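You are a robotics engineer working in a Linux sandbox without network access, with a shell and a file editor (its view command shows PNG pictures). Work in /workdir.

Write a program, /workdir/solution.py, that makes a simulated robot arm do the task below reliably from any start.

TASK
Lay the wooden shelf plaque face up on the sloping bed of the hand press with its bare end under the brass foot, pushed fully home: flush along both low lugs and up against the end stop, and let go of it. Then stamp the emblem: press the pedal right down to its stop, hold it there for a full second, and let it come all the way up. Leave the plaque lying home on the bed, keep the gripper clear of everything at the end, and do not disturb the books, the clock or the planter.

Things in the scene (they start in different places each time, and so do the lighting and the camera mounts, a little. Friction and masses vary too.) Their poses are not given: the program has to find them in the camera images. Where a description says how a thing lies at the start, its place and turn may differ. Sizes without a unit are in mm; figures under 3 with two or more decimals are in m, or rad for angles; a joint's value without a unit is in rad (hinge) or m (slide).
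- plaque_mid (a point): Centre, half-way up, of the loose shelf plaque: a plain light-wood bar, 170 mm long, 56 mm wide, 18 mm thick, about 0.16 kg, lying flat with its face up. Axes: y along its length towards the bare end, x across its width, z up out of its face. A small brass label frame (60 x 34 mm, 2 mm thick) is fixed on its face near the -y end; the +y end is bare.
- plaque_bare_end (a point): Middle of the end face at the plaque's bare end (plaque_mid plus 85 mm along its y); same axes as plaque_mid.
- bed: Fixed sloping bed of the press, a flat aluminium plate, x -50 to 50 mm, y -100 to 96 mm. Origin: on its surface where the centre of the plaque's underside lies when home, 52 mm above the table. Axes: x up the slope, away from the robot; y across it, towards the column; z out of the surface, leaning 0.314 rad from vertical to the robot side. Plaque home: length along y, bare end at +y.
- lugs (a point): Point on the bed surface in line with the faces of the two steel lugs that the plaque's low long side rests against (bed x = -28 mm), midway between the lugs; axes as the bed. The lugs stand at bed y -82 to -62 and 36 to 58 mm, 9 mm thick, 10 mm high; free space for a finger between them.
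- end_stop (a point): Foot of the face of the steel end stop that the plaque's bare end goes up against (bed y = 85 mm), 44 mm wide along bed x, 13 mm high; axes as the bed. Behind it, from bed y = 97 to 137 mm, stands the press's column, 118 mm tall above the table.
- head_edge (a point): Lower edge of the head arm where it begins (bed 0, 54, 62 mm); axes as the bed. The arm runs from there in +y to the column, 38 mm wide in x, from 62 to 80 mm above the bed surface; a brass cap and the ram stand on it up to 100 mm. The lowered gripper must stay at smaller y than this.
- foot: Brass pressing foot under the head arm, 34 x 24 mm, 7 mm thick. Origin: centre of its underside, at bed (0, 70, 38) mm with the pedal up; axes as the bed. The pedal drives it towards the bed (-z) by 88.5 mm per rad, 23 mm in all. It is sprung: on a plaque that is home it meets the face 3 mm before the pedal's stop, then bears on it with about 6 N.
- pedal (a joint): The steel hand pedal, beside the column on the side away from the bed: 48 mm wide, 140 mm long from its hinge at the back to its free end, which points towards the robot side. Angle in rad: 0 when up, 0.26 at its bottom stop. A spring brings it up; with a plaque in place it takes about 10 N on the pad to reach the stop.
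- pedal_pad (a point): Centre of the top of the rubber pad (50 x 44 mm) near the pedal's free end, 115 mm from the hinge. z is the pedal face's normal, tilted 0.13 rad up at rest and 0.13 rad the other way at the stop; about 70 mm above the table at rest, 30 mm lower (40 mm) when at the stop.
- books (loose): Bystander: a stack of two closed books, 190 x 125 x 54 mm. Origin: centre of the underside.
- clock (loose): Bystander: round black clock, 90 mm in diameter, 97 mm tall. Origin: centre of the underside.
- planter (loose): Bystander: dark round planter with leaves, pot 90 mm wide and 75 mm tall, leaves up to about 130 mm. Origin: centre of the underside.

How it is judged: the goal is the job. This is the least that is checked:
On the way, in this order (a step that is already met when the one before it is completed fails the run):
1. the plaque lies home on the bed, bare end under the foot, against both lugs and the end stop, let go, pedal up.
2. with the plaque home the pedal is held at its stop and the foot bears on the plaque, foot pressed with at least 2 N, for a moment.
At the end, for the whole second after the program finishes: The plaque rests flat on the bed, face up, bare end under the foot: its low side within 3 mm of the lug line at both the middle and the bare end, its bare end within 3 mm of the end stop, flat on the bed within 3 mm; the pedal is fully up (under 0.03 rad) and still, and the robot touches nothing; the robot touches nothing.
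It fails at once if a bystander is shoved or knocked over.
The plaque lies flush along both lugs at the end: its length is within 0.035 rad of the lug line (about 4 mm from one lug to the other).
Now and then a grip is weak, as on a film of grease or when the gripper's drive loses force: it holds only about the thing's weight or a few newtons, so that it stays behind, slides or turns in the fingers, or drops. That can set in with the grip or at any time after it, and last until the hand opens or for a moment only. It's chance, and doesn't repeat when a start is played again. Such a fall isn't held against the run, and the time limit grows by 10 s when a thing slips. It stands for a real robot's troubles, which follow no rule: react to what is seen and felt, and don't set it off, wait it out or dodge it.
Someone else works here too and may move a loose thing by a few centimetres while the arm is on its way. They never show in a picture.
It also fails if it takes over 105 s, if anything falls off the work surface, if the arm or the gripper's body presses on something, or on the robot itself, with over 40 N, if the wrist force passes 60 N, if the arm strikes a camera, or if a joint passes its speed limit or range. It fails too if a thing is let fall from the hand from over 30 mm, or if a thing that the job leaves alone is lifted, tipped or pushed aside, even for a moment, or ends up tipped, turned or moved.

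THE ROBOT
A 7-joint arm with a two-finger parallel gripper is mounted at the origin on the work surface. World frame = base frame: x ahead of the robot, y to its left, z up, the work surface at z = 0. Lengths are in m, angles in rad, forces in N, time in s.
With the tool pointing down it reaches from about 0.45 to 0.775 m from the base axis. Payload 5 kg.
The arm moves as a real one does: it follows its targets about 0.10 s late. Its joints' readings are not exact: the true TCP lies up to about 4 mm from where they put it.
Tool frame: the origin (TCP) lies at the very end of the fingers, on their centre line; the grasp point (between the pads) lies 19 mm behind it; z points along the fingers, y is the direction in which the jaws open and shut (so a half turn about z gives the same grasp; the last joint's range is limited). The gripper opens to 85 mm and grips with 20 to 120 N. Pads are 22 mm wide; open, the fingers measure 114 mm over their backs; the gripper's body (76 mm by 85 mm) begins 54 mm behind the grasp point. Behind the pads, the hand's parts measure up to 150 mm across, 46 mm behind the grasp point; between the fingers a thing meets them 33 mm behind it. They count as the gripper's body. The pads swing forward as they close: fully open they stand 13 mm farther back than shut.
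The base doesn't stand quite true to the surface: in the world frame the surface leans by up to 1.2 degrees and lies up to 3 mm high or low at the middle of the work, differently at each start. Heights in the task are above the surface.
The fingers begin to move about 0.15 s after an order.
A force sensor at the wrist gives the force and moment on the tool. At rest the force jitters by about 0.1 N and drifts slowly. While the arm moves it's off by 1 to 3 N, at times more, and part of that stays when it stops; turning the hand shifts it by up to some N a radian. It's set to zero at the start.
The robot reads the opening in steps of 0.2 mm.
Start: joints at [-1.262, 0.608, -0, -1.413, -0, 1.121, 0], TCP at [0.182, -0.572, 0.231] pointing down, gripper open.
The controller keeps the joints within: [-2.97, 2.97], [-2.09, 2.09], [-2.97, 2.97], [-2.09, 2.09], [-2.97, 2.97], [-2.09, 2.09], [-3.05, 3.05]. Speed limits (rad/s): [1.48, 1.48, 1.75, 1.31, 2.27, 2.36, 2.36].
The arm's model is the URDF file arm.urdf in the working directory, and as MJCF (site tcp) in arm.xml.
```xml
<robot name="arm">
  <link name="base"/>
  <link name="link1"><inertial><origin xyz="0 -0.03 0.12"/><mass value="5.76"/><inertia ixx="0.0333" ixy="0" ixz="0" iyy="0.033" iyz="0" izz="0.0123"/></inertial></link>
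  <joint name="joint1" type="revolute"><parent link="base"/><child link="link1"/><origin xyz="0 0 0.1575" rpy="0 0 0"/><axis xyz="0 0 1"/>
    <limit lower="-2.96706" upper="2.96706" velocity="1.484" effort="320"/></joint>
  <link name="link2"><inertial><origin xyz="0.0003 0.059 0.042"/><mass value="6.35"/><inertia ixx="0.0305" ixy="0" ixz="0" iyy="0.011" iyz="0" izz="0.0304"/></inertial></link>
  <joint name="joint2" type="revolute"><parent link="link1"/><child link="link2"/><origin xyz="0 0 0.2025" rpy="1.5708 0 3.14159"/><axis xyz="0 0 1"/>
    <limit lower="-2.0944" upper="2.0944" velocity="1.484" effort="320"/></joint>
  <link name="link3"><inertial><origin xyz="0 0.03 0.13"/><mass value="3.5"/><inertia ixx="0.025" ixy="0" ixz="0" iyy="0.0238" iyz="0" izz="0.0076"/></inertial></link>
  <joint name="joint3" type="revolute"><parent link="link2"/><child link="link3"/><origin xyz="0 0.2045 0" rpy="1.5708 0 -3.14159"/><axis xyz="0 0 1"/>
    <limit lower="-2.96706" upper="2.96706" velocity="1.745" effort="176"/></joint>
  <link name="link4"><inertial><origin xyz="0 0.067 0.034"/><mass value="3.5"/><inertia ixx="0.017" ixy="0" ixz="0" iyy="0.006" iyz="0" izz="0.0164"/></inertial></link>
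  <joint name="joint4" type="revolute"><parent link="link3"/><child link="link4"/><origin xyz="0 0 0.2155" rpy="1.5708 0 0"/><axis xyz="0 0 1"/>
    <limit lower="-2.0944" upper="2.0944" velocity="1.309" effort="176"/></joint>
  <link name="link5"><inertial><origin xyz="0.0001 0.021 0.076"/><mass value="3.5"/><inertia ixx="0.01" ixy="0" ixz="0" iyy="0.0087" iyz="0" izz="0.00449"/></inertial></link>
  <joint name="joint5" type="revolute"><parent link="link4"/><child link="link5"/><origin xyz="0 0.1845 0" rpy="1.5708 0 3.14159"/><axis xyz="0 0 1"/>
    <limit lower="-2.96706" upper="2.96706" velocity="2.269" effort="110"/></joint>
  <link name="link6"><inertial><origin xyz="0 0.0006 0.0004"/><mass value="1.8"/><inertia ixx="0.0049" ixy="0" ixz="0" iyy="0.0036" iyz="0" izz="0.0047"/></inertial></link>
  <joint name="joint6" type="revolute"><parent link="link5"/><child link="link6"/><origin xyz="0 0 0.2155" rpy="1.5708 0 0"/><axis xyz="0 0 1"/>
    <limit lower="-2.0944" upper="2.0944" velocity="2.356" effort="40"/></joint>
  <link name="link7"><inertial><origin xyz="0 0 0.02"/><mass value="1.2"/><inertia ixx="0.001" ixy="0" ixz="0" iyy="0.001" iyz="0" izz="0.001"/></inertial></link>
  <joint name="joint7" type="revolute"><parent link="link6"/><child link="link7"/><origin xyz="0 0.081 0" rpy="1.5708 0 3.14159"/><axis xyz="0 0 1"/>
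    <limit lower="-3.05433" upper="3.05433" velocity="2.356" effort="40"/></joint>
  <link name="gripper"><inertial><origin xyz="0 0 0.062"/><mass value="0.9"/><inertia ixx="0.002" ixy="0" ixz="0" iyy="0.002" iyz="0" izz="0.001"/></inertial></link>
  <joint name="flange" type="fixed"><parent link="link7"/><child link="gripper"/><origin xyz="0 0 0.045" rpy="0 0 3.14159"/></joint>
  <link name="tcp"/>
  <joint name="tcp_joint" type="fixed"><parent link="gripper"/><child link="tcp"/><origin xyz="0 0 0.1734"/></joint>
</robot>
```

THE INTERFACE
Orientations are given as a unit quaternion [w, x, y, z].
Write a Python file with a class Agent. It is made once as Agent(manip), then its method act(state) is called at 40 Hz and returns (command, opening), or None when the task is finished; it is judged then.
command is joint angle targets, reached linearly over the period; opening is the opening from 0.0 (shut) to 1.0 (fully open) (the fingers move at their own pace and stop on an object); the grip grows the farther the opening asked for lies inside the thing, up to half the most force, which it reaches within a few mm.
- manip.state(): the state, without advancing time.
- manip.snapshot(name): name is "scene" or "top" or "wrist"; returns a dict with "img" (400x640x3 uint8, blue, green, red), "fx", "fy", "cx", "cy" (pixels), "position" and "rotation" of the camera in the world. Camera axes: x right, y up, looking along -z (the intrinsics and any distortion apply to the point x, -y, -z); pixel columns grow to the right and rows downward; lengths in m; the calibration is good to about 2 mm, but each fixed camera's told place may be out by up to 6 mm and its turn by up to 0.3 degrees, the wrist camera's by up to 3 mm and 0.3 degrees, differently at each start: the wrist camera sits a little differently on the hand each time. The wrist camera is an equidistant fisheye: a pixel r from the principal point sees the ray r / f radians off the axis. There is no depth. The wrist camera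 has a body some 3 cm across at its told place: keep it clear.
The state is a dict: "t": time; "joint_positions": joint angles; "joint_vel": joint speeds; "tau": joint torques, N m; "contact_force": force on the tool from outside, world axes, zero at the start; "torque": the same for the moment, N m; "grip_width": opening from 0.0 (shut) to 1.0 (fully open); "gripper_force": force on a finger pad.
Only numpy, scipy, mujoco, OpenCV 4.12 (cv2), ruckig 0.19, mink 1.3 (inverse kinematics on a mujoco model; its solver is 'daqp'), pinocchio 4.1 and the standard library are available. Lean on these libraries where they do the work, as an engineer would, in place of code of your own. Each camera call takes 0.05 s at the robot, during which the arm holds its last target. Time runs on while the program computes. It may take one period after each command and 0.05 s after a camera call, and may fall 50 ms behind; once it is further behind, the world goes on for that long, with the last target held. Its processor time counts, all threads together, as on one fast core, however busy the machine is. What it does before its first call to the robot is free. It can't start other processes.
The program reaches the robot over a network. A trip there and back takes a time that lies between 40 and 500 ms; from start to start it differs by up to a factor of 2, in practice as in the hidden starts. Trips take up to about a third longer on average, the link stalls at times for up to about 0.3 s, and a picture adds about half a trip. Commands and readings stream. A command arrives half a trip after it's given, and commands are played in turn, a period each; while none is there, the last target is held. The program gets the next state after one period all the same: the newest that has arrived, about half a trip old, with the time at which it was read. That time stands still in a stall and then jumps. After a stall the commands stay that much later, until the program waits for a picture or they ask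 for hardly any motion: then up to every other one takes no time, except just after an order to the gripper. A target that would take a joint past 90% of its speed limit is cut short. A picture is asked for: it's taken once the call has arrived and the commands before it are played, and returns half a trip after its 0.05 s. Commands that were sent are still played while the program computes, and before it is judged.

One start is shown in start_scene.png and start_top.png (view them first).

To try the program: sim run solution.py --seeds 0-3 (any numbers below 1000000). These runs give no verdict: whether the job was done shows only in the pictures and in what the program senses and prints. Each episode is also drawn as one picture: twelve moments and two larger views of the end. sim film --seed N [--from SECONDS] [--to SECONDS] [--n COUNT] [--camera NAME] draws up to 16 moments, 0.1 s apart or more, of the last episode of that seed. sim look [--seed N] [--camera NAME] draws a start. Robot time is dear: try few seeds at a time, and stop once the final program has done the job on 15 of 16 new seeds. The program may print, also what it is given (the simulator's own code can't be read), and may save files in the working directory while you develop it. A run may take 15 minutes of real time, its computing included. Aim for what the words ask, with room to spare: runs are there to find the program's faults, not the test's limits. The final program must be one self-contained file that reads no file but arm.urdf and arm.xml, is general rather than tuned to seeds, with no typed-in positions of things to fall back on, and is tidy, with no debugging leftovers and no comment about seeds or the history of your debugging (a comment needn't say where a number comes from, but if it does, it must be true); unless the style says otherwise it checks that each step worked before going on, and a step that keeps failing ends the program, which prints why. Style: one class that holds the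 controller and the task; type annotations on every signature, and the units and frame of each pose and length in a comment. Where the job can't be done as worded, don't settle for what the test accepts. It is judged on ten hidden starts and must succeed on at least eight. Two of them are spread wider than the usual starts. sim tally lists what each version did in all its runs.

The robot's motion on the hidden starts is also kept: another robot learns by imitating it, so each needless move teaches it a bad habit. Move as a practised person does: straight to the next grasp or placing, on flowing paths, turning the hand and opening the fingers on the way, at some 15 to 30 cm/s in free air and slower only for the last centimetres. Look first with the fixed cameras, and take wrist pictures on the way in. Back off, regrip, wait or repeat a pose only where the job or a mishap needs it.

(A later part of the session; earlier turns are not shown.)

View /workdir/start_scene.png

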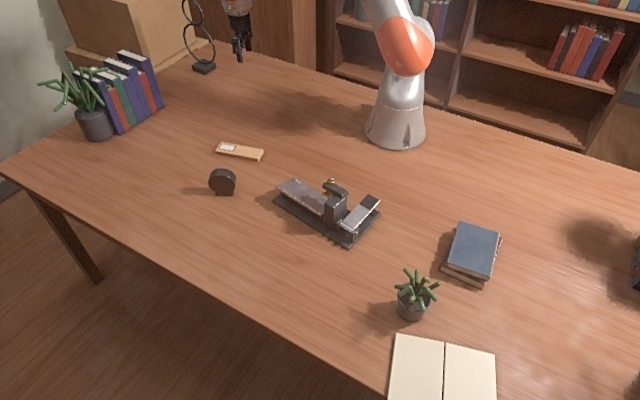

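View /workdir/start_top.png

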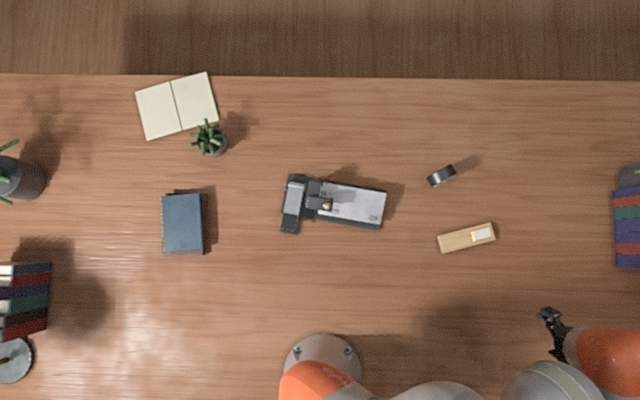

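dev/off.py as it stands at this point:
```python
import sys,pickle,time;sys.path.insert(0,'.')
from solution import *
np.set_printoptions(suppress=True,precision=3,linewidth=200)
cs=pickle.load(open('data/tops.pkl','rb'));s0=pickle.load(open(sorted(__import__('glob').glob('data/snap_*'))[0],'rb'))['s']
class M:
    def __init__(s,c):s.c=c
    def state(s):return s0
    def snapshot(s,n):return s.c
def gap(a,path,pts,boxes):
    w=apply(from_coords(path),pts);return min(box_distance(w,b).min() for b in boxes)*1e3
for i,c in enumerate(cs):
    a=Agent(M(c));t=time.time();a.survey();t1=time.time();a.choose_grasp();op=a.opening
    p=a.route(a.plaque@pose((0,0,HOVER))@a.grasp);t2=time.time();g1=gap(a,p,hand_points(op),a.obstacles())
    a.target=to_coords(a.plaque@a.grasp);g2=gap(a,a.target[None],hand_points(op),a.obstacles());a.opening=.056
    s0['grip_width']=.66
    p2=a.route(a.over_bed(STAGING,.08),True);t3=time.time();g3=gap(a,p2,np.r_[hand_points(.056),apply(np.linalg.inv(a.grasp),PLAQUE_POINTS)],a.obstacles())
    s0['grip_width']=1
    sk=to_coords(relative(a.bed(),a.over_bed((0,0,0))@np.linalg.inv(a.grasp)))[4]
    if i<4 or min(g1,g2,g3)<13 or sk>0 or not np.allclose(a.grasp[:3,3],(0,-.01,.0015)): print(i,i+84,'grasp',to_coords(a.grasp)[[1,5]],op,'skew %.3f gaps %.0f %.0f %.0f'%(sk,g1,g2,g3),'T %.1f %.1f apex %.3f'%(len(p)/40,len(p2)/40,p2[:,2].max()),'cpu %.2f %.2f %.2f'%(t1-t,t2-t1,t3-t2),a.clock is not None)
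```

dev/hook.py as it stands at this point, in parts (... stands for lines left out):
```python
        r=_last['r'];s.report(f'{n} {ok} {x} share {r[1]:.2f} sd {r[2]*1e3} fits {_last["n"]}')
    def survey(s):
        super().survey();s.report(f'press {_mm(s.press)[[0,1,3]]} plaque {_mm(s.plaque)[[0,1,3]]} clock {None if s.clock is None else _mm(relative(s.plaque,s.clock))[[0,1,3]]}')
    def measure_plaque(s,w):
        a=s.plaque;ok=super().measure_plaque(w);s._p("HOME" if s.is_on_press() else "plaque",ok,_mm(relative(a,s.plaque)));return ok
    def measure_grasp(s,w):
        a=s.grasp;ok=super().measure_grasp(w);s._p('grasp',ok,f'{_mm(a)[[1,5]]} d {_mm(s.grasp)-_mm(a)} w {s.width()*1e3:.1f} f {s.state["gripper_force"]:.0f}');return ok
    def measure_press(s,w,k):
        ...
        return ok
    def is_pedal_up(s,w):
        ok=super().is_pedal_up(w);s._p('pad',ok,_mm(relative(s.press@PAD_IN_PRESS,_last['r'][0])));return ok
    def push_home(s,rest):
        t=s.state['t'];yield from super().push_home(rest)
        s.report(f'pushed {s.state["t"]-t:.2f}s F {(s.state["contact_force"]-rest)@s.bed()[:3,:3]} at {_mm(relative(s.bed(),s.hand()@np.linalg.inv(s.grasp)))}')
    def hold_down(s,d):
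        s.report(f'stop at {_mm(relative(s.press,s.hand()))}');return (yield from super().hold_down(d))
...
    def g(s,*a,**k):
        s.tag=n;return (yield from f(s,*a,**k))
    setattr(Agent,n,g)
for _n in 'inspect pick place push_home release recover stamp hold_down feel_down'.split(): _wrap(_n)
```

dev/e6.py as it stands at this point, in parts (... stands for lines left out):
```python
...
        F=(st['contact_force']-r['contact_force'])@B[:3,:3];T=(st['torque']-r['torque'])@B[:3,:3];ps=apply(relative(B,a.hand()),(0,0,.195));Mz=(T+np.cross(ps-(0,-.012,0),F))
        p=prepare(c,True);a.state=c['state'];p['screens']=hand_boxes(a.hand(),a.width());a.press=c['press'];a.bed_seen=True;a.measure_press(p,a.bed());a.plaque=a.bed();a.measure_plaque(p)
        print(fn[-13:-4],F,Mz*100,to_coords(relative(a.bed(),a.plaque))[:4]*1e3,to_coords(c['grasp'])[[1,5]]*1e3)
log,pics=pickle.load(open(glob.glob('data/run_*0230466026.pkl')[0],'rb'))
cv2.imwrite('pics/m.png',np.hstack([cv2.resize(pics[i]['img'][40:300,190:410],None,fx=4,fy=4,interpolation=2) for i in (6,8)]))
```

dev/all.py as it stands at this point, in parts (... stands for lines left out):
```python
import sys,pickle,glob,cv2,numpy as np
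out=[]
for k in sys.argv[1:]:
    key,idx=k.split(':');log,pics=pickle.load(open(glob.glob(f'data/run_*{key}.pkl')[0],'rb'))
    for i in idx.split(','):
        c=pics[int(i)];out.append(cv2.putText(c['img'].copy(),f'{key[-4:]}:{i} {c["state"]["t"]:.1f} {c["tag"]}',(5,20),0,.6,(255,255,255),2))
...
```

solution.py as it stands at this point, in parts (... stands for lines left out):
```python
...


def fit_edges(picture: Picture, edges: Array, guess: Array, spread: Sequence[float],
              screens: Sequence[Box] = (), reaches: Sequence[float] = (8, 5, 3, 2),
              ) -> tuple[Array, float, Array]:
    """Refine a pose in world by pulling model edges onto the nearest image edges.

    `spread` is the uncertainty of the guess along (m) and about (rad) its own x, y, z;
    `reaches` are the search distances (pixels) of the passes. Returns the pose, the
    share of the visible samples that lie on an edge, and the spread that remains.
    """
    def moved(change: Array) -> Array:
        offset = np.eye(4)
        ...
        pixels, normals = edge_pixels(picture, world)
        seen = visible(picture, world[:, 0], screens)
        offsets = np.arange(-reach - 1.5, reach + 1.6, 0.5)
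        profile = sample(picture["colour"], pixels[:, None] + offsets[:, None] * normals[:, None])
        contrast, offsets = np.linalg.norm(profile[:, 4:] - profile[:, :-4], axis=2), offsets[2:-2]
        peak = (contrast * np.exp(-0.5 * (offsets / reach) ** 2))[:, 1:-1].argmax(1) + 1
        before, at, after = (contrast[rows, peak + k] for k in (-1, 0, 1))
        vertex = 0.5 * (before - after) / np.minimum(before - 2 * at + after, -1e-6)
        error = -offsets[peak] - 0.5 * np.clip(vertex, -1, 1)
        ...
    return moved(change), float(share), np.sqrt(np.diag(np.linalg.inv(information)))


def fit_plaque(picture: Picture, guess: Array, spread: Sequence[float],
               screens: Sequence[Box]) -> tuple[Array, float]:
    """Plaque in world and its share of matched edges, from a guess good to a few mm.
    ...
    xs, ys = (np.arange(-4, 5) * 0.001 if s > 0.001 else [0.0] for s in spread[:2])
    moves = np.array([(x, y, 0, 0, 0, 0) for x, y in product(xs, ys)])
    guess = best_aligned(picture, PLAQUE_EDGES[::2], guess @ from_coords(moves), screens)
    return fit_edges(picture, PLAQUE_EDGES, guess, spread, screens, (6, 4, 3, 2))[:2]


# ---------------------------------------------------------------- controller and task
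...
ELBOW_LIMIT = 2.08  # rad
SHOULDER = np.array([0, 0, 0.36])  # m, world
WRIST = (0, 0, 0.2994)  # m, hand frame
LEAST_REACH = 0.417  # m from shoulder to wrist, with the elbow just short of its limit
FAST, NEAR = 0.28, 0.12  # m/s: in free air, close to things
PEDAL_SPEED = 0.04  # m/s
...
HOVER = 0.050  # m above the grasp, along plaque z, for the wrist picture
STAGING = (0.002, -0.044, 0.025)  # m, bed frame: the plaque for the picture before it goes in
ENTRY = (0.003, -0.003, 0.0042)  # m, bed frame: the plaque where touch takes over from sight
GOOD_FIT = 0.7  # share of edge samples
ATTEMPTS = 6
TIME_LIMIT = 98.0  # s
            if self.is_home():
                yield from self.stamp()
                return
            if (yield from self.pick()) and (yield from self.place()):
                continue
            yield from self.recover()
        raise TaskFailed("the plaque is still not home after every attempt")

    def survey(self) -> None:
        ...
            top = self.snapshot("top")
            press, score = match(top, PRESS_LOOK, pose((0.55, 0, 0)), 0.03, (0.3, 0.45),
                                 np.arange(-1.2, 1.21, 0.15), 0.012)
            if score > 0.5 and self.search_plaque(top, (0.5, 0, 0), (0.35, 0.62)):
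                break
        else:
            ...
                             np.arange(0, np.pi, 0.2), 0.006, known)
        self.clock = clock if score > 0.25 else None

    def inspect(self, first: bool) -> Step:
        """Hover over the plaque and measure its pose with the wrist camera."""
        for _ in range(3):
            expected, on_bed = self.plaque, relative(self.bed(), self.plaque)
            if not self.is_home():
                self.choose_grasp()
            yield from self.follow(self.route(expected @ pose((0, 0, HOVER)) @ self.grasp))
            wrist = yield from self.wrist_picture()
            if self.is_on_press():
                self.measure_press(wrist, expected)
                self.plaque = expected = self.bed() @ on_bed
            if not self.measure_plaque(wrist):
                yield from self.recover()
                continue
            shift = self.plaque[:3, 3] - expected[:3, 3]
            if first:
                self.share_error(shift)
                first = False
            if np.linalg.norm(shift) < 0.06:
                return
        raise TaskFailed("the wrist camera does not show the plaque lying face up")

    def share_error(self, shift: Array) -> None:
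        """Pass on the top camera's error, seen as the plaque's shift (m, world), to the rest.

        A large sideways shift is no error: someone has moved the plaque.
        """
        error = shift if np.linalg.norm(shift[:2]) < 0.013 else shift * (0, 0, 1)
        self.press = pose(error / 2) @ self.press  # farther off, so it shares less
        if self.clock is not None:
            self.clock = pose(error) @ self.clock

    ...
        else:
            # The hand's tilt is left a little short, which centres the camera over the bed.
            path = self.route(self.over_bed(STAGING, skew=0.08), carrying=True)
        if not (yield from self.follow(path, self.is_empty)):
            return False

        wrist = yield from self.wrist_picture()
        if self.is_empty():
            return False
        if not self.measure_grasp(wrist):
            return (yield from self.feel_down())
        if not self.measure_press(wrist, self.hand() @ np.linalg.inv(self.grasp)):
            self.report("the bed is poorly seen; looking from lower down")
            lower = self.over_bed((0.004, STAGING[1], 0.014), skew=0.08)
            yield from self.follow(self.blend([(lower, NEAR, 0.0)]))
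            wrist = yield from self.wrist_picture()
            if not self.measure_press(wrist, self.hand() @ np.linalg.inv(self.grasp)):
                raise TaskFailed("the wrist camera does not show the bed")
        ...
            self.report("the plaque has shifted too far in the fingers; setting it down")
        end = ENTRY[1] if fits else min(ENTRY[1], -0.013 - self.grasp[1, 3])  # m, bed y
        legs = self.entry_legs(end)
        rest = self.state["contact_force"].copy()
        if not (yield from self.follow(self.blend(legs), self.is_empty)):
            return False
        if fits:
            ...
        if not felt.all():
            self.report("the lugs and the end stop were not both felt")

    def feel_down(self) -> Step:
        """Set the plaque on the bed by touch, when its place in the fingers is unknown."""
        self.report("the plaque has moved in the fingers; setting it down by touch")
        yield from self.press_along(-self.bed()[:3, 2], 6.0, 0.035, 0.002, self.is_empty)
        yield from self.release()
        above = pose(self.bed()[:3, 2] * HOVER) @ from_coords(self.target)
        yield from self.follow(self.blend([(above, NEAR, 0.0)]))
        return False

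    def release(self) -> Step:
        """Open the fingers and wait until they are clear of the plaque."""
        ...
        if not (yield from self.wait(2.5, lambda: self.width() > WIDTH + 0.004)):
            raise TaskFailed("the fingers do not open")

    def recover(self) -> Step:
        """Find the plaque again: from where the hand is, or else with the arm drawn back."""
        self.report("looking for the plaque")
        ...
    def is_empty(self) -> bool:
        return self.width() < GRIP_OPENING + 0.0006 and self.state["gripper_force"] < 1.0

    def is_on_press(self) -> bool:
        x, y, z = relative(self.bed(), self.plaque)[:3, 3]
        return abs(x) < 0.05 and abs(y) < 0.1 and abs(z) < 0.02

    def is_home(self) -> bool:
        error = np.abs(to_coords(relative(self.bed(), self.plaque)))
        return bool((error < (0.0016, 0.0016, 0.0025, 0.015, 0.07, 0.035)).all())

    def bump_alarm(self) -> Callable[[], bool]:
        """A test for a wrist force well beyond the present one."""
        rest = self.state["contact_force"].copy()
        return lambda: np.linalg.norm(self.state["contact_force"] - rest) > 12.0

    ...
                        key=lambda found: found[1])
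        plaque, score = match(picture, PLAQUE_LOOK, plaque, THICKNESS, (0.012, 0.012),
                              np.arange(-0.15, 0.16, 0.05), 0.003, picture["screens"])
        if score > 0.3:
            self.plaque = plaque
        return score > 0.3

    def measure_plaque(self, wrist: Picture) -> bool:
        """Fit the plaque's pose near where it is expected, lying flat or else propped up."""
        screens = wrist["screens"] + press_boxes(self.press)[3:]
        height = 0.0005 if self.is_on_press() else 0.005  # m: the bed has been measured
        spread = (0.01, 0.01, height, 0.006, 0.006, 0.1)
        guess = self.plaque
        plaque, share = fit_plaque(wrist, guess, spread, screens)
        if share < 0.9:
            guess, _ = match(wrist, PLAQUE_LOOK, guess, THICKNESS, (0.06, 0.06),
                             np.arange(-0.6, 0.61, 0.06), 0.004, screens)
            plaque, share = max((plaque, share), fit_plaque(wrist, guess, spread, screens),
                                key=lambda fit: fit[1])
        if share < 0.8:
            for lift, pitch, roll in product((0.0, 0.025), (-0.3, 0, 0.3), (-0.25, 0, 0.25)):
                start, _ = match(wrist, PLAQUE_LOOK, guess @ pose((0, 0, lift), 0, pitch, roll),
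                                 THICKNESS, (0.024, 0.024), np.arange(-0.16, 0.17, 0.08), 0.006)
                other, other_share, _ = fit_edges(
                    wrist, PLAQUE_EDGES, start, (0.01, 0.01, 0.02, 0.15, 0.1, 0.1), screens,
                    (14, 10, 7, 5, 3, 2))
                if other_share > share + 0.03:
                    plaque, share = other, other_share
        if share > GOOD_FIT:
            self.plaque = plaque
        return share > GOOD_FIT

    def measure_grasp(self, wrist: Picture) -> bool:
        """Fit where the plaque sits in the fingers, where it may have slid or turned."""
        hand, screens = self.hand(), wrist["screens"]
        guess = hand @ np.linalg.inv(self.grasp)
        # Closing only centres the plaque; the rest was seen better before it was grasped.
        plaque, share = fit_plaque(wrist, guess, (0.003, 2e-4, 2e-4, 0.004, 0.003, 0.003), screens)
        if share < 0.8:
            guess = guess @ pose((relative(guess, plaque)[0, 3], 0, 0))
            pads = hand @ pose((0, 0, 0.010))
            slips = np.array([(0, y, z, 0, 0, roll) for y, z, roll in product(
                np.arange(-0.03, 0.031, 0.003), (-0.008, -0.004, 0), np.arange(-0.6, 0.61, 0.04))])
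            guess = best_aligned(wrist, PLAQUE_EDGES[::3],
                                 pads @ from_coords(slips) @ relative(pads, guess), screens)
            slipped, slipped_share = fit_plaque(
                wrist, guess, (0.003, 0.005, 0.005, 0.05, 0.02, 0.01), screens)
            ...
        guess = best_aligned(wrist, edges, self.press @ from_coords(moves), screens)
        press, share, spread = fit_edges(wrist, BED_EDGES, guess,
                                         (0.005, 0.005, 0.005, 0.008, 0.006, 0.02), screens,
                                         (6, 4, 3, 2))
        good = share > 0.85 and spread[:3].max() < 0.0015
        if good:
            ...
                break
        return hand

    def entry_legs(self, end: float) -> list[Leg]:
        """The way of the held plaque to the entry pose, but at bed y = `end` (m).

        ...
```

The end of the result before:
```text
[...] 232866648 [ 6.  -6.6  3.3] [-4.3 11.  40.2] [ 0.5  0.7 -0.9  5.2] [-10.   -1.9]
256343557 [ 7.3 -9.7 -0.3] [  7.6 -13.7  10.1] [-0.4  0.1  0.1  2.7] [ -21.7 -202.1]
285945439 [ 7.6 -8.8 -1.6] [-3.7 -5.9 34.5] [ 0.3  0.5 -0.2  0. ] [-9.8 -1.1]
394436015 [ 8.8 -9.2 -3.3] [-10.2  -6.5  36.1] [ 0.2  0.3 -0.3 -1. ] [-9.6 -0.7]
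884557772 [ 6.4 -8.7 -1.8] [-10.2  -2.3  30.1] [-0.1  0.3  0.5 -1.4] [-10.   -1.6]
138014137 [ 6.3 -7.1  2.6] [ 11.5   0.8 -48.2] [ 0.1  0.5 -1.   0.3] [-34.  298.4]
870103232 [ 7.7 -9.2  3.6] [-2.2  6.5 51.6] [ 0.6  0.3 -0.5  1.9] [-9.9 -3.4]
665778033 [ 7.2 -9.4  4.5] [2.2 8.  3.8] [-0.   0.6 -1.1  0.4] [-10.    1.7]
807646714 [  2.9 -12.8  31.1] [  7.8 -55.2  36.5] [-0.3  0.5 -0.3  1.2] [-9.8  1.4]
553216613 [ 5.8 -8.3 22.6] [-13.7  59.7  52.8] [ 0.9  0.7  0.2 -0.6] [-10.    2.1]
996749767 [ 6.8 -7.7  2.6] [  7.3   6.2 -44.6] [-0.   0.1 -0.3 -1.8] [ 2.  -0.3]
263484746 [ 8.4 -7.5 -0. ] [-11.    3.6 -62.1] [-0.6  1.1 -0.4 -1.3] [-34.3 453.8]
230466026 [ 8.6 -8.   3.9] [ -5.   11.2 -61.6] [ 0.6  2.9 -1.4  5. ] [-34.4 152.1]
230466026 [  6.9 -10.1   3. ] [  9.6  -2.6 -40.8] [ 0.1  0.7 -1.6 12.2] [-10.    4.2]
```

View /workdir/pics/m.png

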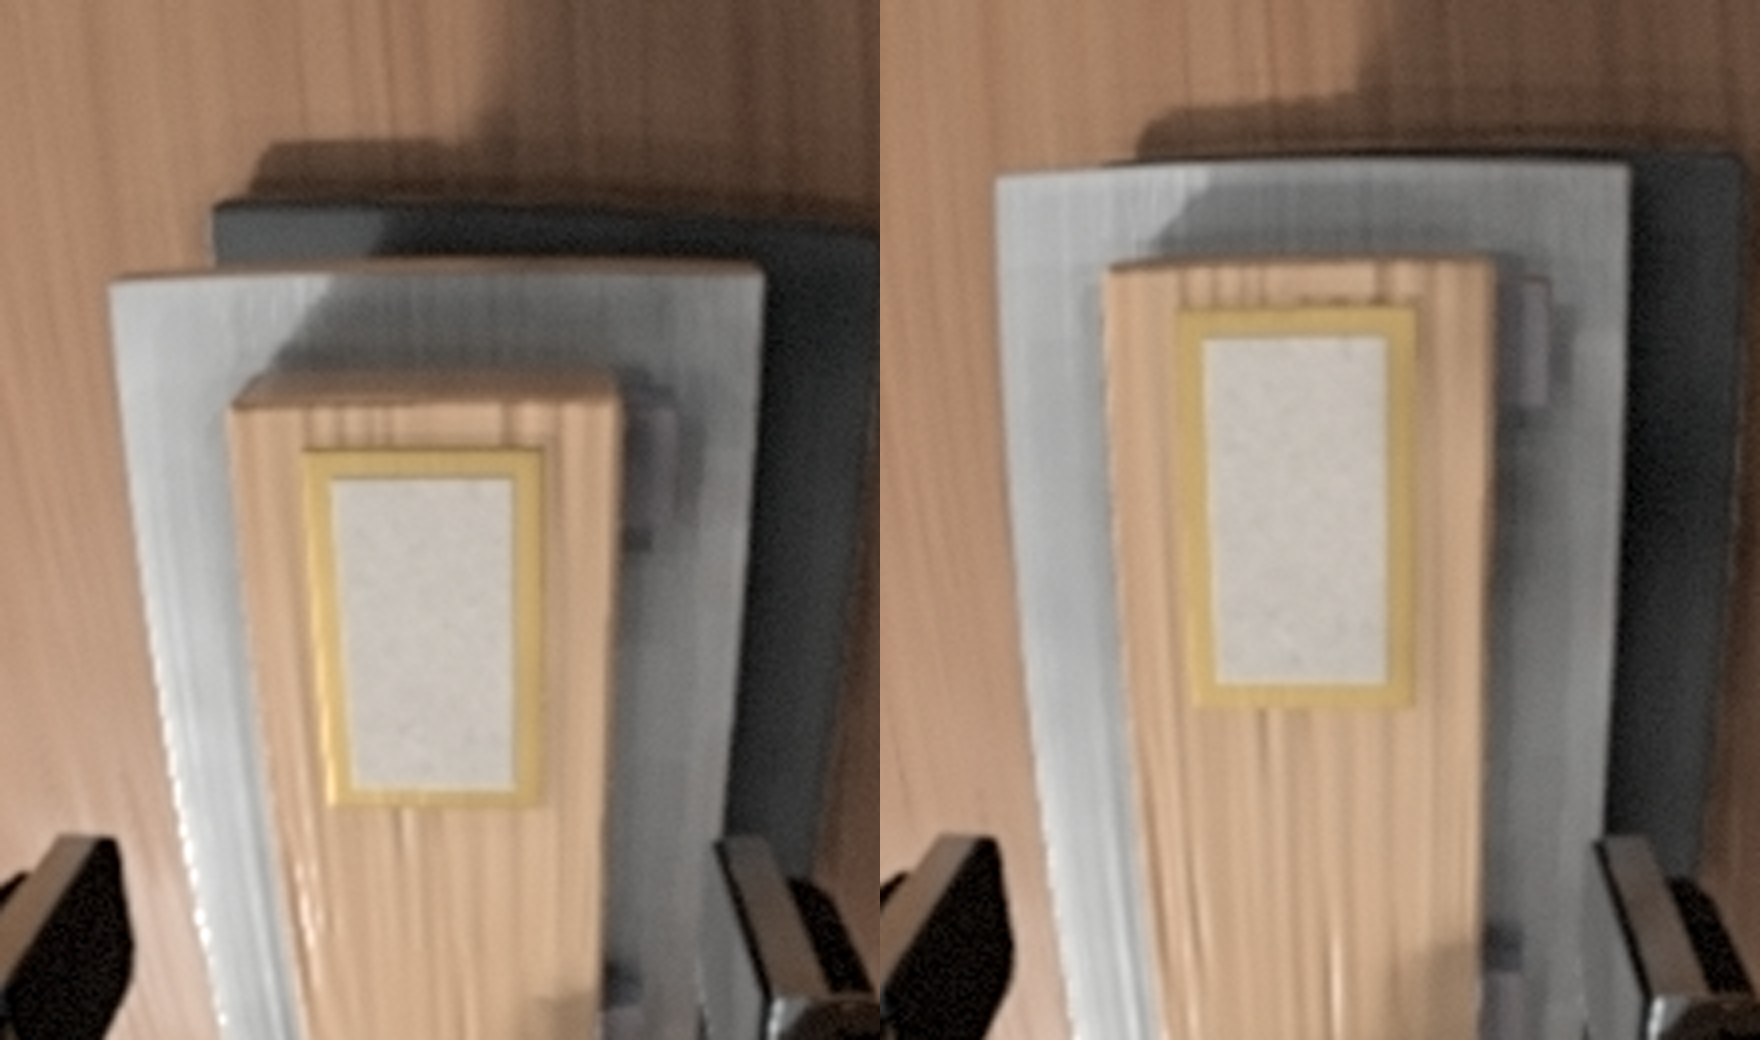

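```bash
cd /workdir; python - <<'E'
exec(open('dev/ed.py').read())
# --- bed edge polarity
rep('''              screens: Sequence[Box] = (), reaches: Sequence[float] = (8, 5, 3, 2),
              ) -> tuple[Array, float, Array]:''','''              screens: Sequence[Box], reaches: Sequence[float] = (6, 4, 3, 2),
              grey: bool = False) -> tuple[Array, float, Array]:''')
rep('''    `reaches` are the search distances (pixels) of the passes. Returns the pose, the
    share of the visible samples that lie on an edge, and the spread that remains.
''','''    `reaches` are the search distances (pixels) of the passes; `grey` favours edges that
    are grey on the inside. Returns the pose, the share of the visible samples that lie
    on an edge, and the spread that remains.
''')
between('''        profile = sample(picture["colour"]''','''        before, at, after''','''        line = pixels[:, None] + offsets[:, None] * normals[:, None]
        profile = sample(picture["colour"], line)
        contrast, offsets = np.linalg.norm(profile[:, 4:] - profile[:, :-4], axis=2), offsets[2:-2]
        merit = contrast * np.exp(-0.5 * (offsets / reach) ** 2)
        if grey:
            merit *= 0.25 + sample(picture["maps"], line[:, 4:] + normals[:, None])[..., 1]
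        peak = merit[:, 1:-1].argmax(1) + 1
''')
rep('screens, (6, 4, 3, 2))[:2]','screens)[:2]')
rep('''screens,
                                         (6, 4, 3, 2))''','''screens,
                                         grey=True)''')
# --- card check
rep('''def fit_plaque(''','''def shows_card(picture: Picture, plaque: Array, screens: Sequence[Box]) -> bool:
    """Whether the white card is seen where a plaque at this pose in world would have it."""
    points = apply(plaque, outline(np.add(CARD, (0.006, -0.006, 0.008, -0.008)), 0.020)[:, 0])
    points = points[visible(picture, points, screens)]
    if len(points) < 6:
        return False
    return bool(sample(picture["maps"], project(picture, points)[None])[..., 1].mean() > 0.6)


def fit_plaque(''')
rep('''    return fit_edges(picture, PLAQUE_EDGES, guess, spread, screens)[:2]''','''    plaque, share, _ = fit_edges(picture, PLAQUE_EDGES, guess, spread, screens)
    return plaque, share * shows_card(picture, plaque, screens)''')
rep('''        if score > 0.3:
            self.plaque = plaque
        return score > 0.3''','''        found = score > 0.3 and shows_card(picture, plaque, picture["screens"])
        if found:
            self.plaque = plaque
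        return found''')
between('    def measure_plaque','    def measure_grasp','''    def measure_plaque(self, wrist: Picture) -> bool:
        """Fit the plaque's pose near where it is expected, as flat as it is expected to lie."""
        screens = wrist["screens"] + press_boxes(self.press)[3:]
        height = 0.0005 if self.is_on_press() and self.bed_seen else 0.005  # m
        spread = (0.01, 0.01, height, 0.006, 0.006, 0.1)
        plaque, share = fit_plaque(wrist, self.plaque, spread, screens)
        if share < 0.9:
            guess, _ = match(wrist, PLAQUE_LOOK, self.plaque, THICKNESS, (0.06, 0.06),
                             np.arange(-0.6, 0.61, 0.06), 0.004, screens)
            plaque, share = max((plaque, share), fit_plaque(wrist, guess, spread, screens),
                                key=lambda fit: fit[1])
        if share > 0.8:
            self.plaque = plaque
        return share > 0.8

    def measure_fallen_plaque(self, wrist: Picture) -> bool:
        """Fit the pose of a plaque that is roughly found but may lie at any height and slant."""
        screens = wrist["screens"] + press_boxes(self.press)[3:]
        eye = wrist["position"]
        ray = apply(self.plaque, (0, 0, THICKNESS)) - eye
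        yaw = to_coords(self.plaque)[3]
        starts = []
        for height, pitch, roll in product((0.0, 0.025, 0.055), (-0.3, 0, 0.3), (-0.3, 0, 0.3)):
            face = eye + ray * (self.press[2, 3] + height + THICKNESS - eye[2]) / ray[2]
            starts.append(match(wrist, PLAQUE_LOOK, pose(face, yaw, pitch, roll)
                                @ pose((0, 0, -THICKNESS)), THICKNESS, (0.02, 0.02),
                                np.arange(-0.16, 0.17, 0.08), 0.005, screens))
        fits = []
        for start, _ in sorted(starts, key=lambda found: -found[1])[:8]:
            spread = (0.01, 0.01, 0.02, 0.15, 0.1, 0.1)
            start = fit_edges(wrist, PLAQUE_EDGES, start, spread, screens, (14, 10, 7))[0]
            fits.append(fit_plaque(wrist, start, spread, screens))
        plaque, share = max(fits, key=lambda fit: fit[1])
        if share > 0.8:
            self.plaque = plaque
        return share > 0.8

''')
between('            if (yield from self.pick()) and','        raise TaskFailed("the plaque is still','''            if (yield from self.pick()) and not (yield from self.place()):
                self.expect_fallen()
''')
between('    def inspect','    def share_error','''    def inspect(self, first: bool) -> Step:
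        """Hover over the plaque and measure its pose with the wrist camera."""
        for _ in range(4):
            expected = self.plaque
            if not self.is_home():
                self.choose_grasp()
            yield from self.follow(self.route(self.hover()))
            wrist = yield from self.wrist_picture()
            if self.is_on_press():
                on_bed = relative(self.bed(), expected)
                self.measure_press(wrist, expected)
                self.plaque = expected = self.bed() @ on_bed
            if self.measure_plaque(wrist):
                if first:
                    self.share_error(self.plaque[:3, 3] - expected[:3, 3])
            elif self.search_plaque(wrist, (*self.target[:2], self.press[2, 3]), (0.2, 0.2)):
                if not self.measure_fallen_plaque(wrist):
                    continue
            else:
                self.report("the plaque is not in view; drawing back for the top camera")
                yield from self.follow(self.route(self.start))
                if not self.search_plaque(self.snapshot("top"), *WORK_AREA):
                    raise TaskFailed("the plaque is nowhere to be seen lying face up")
                continue
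            first = False
            if np.linalg.norm(self.plaque[:3, 3] - expected[:3, 3]) < 0.06:
                return
        raise TaskFailed("the wrist camera gives no good view of the plaque")

''')
rep('self.search_plaque(top, (0.5, 0, 0), (0.35, 0.62))','self.search_plaque(top, *WORK_AREA)')
rep('GOOD_FIT =','WORK_AREA = (0.5, 0, 0), (0.35, 0.62)  # m, world: centre and half sizes of what is searched\nGOOD_FIT =')
between('    def recover','    def stamp','''    def expect_fallen(self) -> None:
        """Expect the plaque flat on the bed or the table, below where it was last held."""
        self.report("the plaque has left the fingers")
        x, y, _, yaw, _, _ = to_coords(relative(self.press, self.plaque))
        on_bed = BED[0] < x < BED[1] and BED[2] < y < BED[3]
        self.plaque = (self.bed() if on_bed else self.press) @ pose((x, y, 0), yaw)

''')
rep('self.follow(path, self.is_empty)','self.follow(path, self.has_dropped)')
rep('self.follow(self.blend(legs), self.is_empty)','self.follow(self.blend(legs), self.has_dropped)')
rep('''        if self.is_empty():
            return False
        if not self.measure_grasp(wrist):
            return (yield from self.feel_down())
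        if not self.measure_press(wrist, self.hand() @ np.linalg.inv(self.grasp)):''','''        if self.has_dropped():
            return False
        if not self.measure_grasp(wrist):
            yield from self.feel_down()
            return False
        if not self.measure_press(wrist, self.held_plaque()):''')
rep('self.hand() @ np.linalg.inv(self.grasp))','self.held_plaque())')
rep('''        yield from self.press_along(-self.bed()[:3, 2], 6.0, 0.035, 0.002, self.is_empty)
        yield from self.release()
        above = pose(self.bed()[:3, 2] * HOVER) @ from_coords(self.target)
        yield from self.follow(self.blend([(above, NEAR, 0.0)]))
        return False
''','''        down = -self.bed()[:3, 2]
        if not (yield from self.press_along(down, 6.0, 0.012, 0.005, self.has_dropped)):
            yield from self.press_along(down, 6.0, 0.020, 0.0012, self.has_dropped)
        yield from self.release()
''')
rep('''    def is_on_press''','''    def held_plaque(self) -> Array:
        """Plaque in world, if it is in the fingers."""
        return self.hand() @ np.linalg.inv(self.grasp)

    def has_dropped(self) -> bool:
        """Whether the plaque has left the fingers; until then, note where it is."""
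        if not self.is_empty():
            self.plaque = self.held_plaque()
        return self.is_empty()

    def is_on_press''')
rep('''        error = np.abs(to_coords(relative(self.bed(), self.plaque)))
        return bool((error < (0.0016, 0.0016, 0.0025, 0.015, 0.07, 0.035)).all())''','''        """Whether the plaque lies home; a reading inside the lugs or the stop is only noise."""
        error = to_coords(relative(self.bed(), self.plaque))
        low = (-0.0025, -0.0015, -0.003, -0.018, -0.07, -0.035)
        high = (0.0016, 0.0035, 0.003, 0.018, 0.07, 0.035)
        return bool(((low < error) & (error < high)).all())''')
rep('''    def entry_legs''','''    def hover(self) -> Array:
        """Hand in world above the grasp, raised further until it is clear of everything."""
        hand = self.plaque @ pose((0, 0, HOVER)) @ self.grasp
        for _ in range(8):
            if self.crowding(hand[None], hand_points(self.opening), self.obstacles(), 0.010) == 0:
                break
            hand = pose((0, 0, 0.012)) @ hand
        return hand

    def entry_legs''')
between('    def push_home','    def feel_down','''    def push_home(self, rest: dict[str, Any]) -> Step:
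        """From the entry pose, creep on until both lugs, the end stop and the bed push back.

        `rest` is a state with the plaque hanging free. The force is read about half a
        second after the command and the bed is stiff, so all is slow.
        """
        bed = self.bed()
        push = bed[:3, :3] * (-1, 1, -1)  # columns, in world: towards lugs, stop and bed
        between_lugs = apply(bed, (0, -0.012, 0))  # m, world
        expected = np.abs(ENTRY)  # m along `push`, to where the picture puts the contacts
        most = expected + (0.0035, 0.004, 0.0)  # m along `push`
        wanted = np.array([7.0, 8.0])  # N on the lugs and the stop
        gain = np.array([0.2e-3, 0.12e-3])  # m/s per N
        entry = from_coords(self.target)  # hand in world
        travel, turn = np.zeros(3), 0.0  # m along `push`; rad about bed z
        landed, felt = False, np.zeros(2, bool)
        for tick in range(round(6.0 / PERIOD)):
            hand, load = self.hand(), self.state["contact_force"] - rest["contact_force"]
            force = -load @ push
            twist = (self.state["torque"] - rest["torque"]
                     + np.cross(apply(hand, SENSOR) - between_lugs, load)) @ bed[:3, 2]
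            sunk = (hand[:3, 3] - entry[:3, 3]) @ push[:, 2]
            landed = landed or force[2] > 6.0
            # The target is never far ahead of the last reading, which bounds the force.
            most[2] = (min(travel[2], max(sunk, -0.001)) if landed
                       else min(max(sunk, 0.0) + 0.0008, expected[2] + 0.0005))

            felt = force[:2] > 0.6 * wanted + 0.3 * max(force[2], 0.0)
            down = force[2] < 10.0 and (landed or travel[2] > expected[2] - 0.001)
            square = abs(twist) < 0.05 * force[0] or tick * PERIOD > 4.0  # not on one lug alone
            if self.is_empty() or (down and square and (felt | (travel[:2] >= most[:2])).all()):
                break

            speed = np.r_[gain * (wanted - force[:2]), -0.001 if force[2] > 8.0 else 0.002]
            speed[:2] += np.clip(8 * (expected - travel)[:2], 0, (0.003, 0.005)) * ~felt
            travel = np.minimum(travel + speed * PERIOD, most)
            if force[0] > 2.0:
                turn = np.clip(turn + 0.014 * twist * PERIOD, -0.03, 0.03)
            target = np.eye(4)
            target[:3, :3] = Rotation.from_rotvec(turn * bed[:3, 2]).as_matrix() @ entry[:3, :3]
            target[:3, 3] = entry[:3, 3] + push @ travel
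            self.target = to_coords(target)
            yield
        if not felt.all():
            self.report("the lugs and the end stop were not both felt")

''')
rep('''        rest = self.state["contact_force"].copy()
        if not (yield from self.follow(self.blend(legs), self.has''','''        rest = self.state
        if not (yield from self.follow(self.blend(legs), self.has''')
rep('LEAST_REACH =','SENSOR = (0, 0, 0.195)  # m, hand frame: where the moment is read, judged from contacts\nLEAST_REACH =')
save()
E
sed -i 's/(s.state\["contact_force"\]-rest)/(s.state["contact_force"]-rest["contact_force"])/; s/ recover stamp/ stamp/' dev/hook.py
sed -i 's/^    def measure_grasp(s,w):/    def measure_fallen_plaque(s,w):\n        ok=super().measure_fallen_plaque(w);s._p("fallen",ok,_mm(relative(s.press,s.plaque)));return ok\n&/' dev/hook.py
python dev/e6.py | cut -c1-10,50-
cat > dev/e7.py <<'E'
import sys,pickle,glob,time;sys.path.insert(0,'.')
from solution import *
np.set_printoptions(suppress=True,precision=1,linewidth=200)
for key,i in (('7110770653',2),('8077430089',2),('8077430089',4),('0230466026',2),('585996749767',2)):
    log,pics=pickle.load(open(glob.glob(f'data/run_*{key}.pkl')[0],'rb'))
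    class M:
        def state(s):return pics[0]['state']
    a=Agent(M());c=pics[i];p=prepare(c,True);a.state=c['state'];p['screens']=hand_boxes(a.hand(),a.width());a.press=c['press'];t=time.time()
    ok=a.search_plaque(p,(*a.hand()[:2,3],a.press[2,3]),(.2,.2));print(key,ok,to_coords(relative(a.press,a.plaque))*1e3,end=' ')
    if ok: print(a.measure_fallen_plaque(p),to_coords(relative(a.press,a.plaque))*1e3,to_coords(relative(a.bed(),a.plaque))*1e3,end='')
    print(round(time.time()-t,2))
E
python dev/e7.py; OMP_NUM_THREADS=1 python dev/off.py | awk '$0!~/\[-0.01  0.  \] 0.08 skew 0.000/'
```

```text
086541288 0.5  0.3  0.2  0.1] [-10.1  -0.9]
386549366 0.5  0.  -0.6 -1. ] [-9.6 -1.8]
387455730 0.   0.1 -0.3 -1.2] [ 12.8 154.3]
689644610 0.2  0.4  0.5 -0.7] [-10.2   3.6]
417093831 0.   0.   0.5 -0.8] [ -21.1 -201.6]
483098324 0.2  0.3 -0.6  1.8] [ -9.2 142.8]
542920146 0.1  0.2 -1.2  4.8] [-34.4 145.1]
544717566  [-0.1  1.1  0.2  0.2] [-30.7 506.5]
232866648   0.7 -0.8  5.6] [-10.   -1.9]
256343557 0.4  0.1  0.1  2.7] [ -21.7 -202.1]
285945439   0.5 -0.2  0. ] [-9.8 -1.1]
394436015 0.2  0.3 -0.3 -1. ] [-9.6 -0.7]
884557772 0.1  0.3  0.5 -1.3] [-10.   -1.6]
138014137 0.1  0.5 -1.   0.1] [-34.  298.4]
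870103232   0.3 -0.5  1.9] [-9.9 -3.4]
665778033 .6 -1.1  0.4] [-10.    1.7]
807646714  [-0.3  0.5 -0.3  1.1] [-9.8  1.4]
553216613 0.8  0.7  0.2 -0.3] [-10.    2.1]
996749767 0.   0.1 -0.3 -1.9] [ 2.  -0.3]
263484746 0.6  1.1 -0.3 -1.6] [-34.3 453.8]
230466026 0.4  0.8 -1.3  6.1] [-34.4 152.1]
230466026  [ 0.1  0.7 -1.6 12.1] [-10.    4.2]
7110770653 True [  2.2 -46.1   0.  102.2  -0.   -0. ] True [-22.8 -48.8  56.9 118.2 -72.1 -46.4] [-20.2 -48.8  11.7 121.4 239.7  -8.9]0.9
8077430089 False [-606.7  115.4   -0.6  -95.2   -0.     0. ] 0.13
8077430089 False [-606.7  115.4   -0.6  -95.2   -0.     0. ] 0.1
0230466026 True [ -75.5 -148.9   -0.   972.8   -0.    -0. ] True [ -74.8 -149.7    1.4  952.8   28.4   -1. ] [ -86.8 -149.7  -25.   983.7  207.4  259.2]0.93
585996749767 True [ -3.4 -40.1  -0.   35.5   0.    0. ] True [-24.8 -43.6  51.3   5.2  89.7 -75.8] [-23.8 -43.6   7.    5.7 403.7 -74. ]0.97
6 90 grasp [-0.01  0.6 ] 0.08 skew 0.000 gaps 106 93 18 T 2.0 1.4 apex 0.086 cpu 0.44 0.05 0.03 True
8 92 grasp [-0.034  0.6  ] 0.068 skew 0.000 gaps 9 5 5 T 2.2 1.7 apex 0.086 cpu 0.43 0.22 0.11 True
12 96 grasp [-0.034  0.45 ] 0.068 skew 0.000 gaps 22 17 18 T 2.1 1.6 apex 0.105 cpu 0.38 0.09 0.03 True
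18 102 grasp [-0.022 -0.2  ] 0.08 skew 0.075 gaps 57 43 16 T 2.2 1.7 apex 0.084 cpu 0.52 0.05 0.03 True
33 117 grasp [-0.022 -0.2  ] 0.08 skew 0.005 gaps 160 154 18 T 1.6 2.3 apex 0.082 cpu 0.30 0.02 0.02 True
46 130 grasp [-0.022  0.6  ] 0.08 skew 0.010 gaps 144 144 18 T 1.7 1.9 apex 0.086 cpu 0.44 0.03 0.03 True
55 139 grasp [-0.01  0.  ] 0.08 skew 0.005 gaps 92 82 16 T 2.2 1.9 apex 0.082 cpu 0.46 0.04 0.03 True
56 140 grasp [0.002 0.   ] 0.08 skew 0.015 gaps 124 119 18 T 1.9 1.8 apex 0.080 cpu 0.45 0.04 0.03 True
57 141 grasp [-0.022 -0.2  ] 0.08 skew 0.000 gaps 37 25 18 T 2.2 1.9 apex 0.102 cpu 0.47 0.04 0.04 True
64 148 grasp [-0.01  0.3 ] 0.08 skew 0.000 gaps 182 172 18 T 1.9 1.5 apex 0.083 cpu 0.42 0.04 0.02 False
68 152 grasp [-0.034  0.15 ] 0.08 skew 0.010 gaps 101 93 14 T 2.3 1.6 apex 0.082 cpu 0.43 0.04 0.05 True
69 153 grasp [0.012 0.15 ] 0.068 skew 0.000 gaps 22 6 7 T 2.2 2.5 apex 0.127 cpu 0.42 0.13 0.12 True
72 156 grasp [-0.022 -0.2  ] 0.08 skew 0.045 gaps 88 69 17 T 2.2 1.5 apex 0.103 cpu 0.41 0.04 0.03 True
75 159 grasp [-0.034  0.3  ] 0.08 skew 0.025 gaps 68 61 18 T 2.2 1.8 apex 0.103 cpu 0.49 0.05 0.04 True
```

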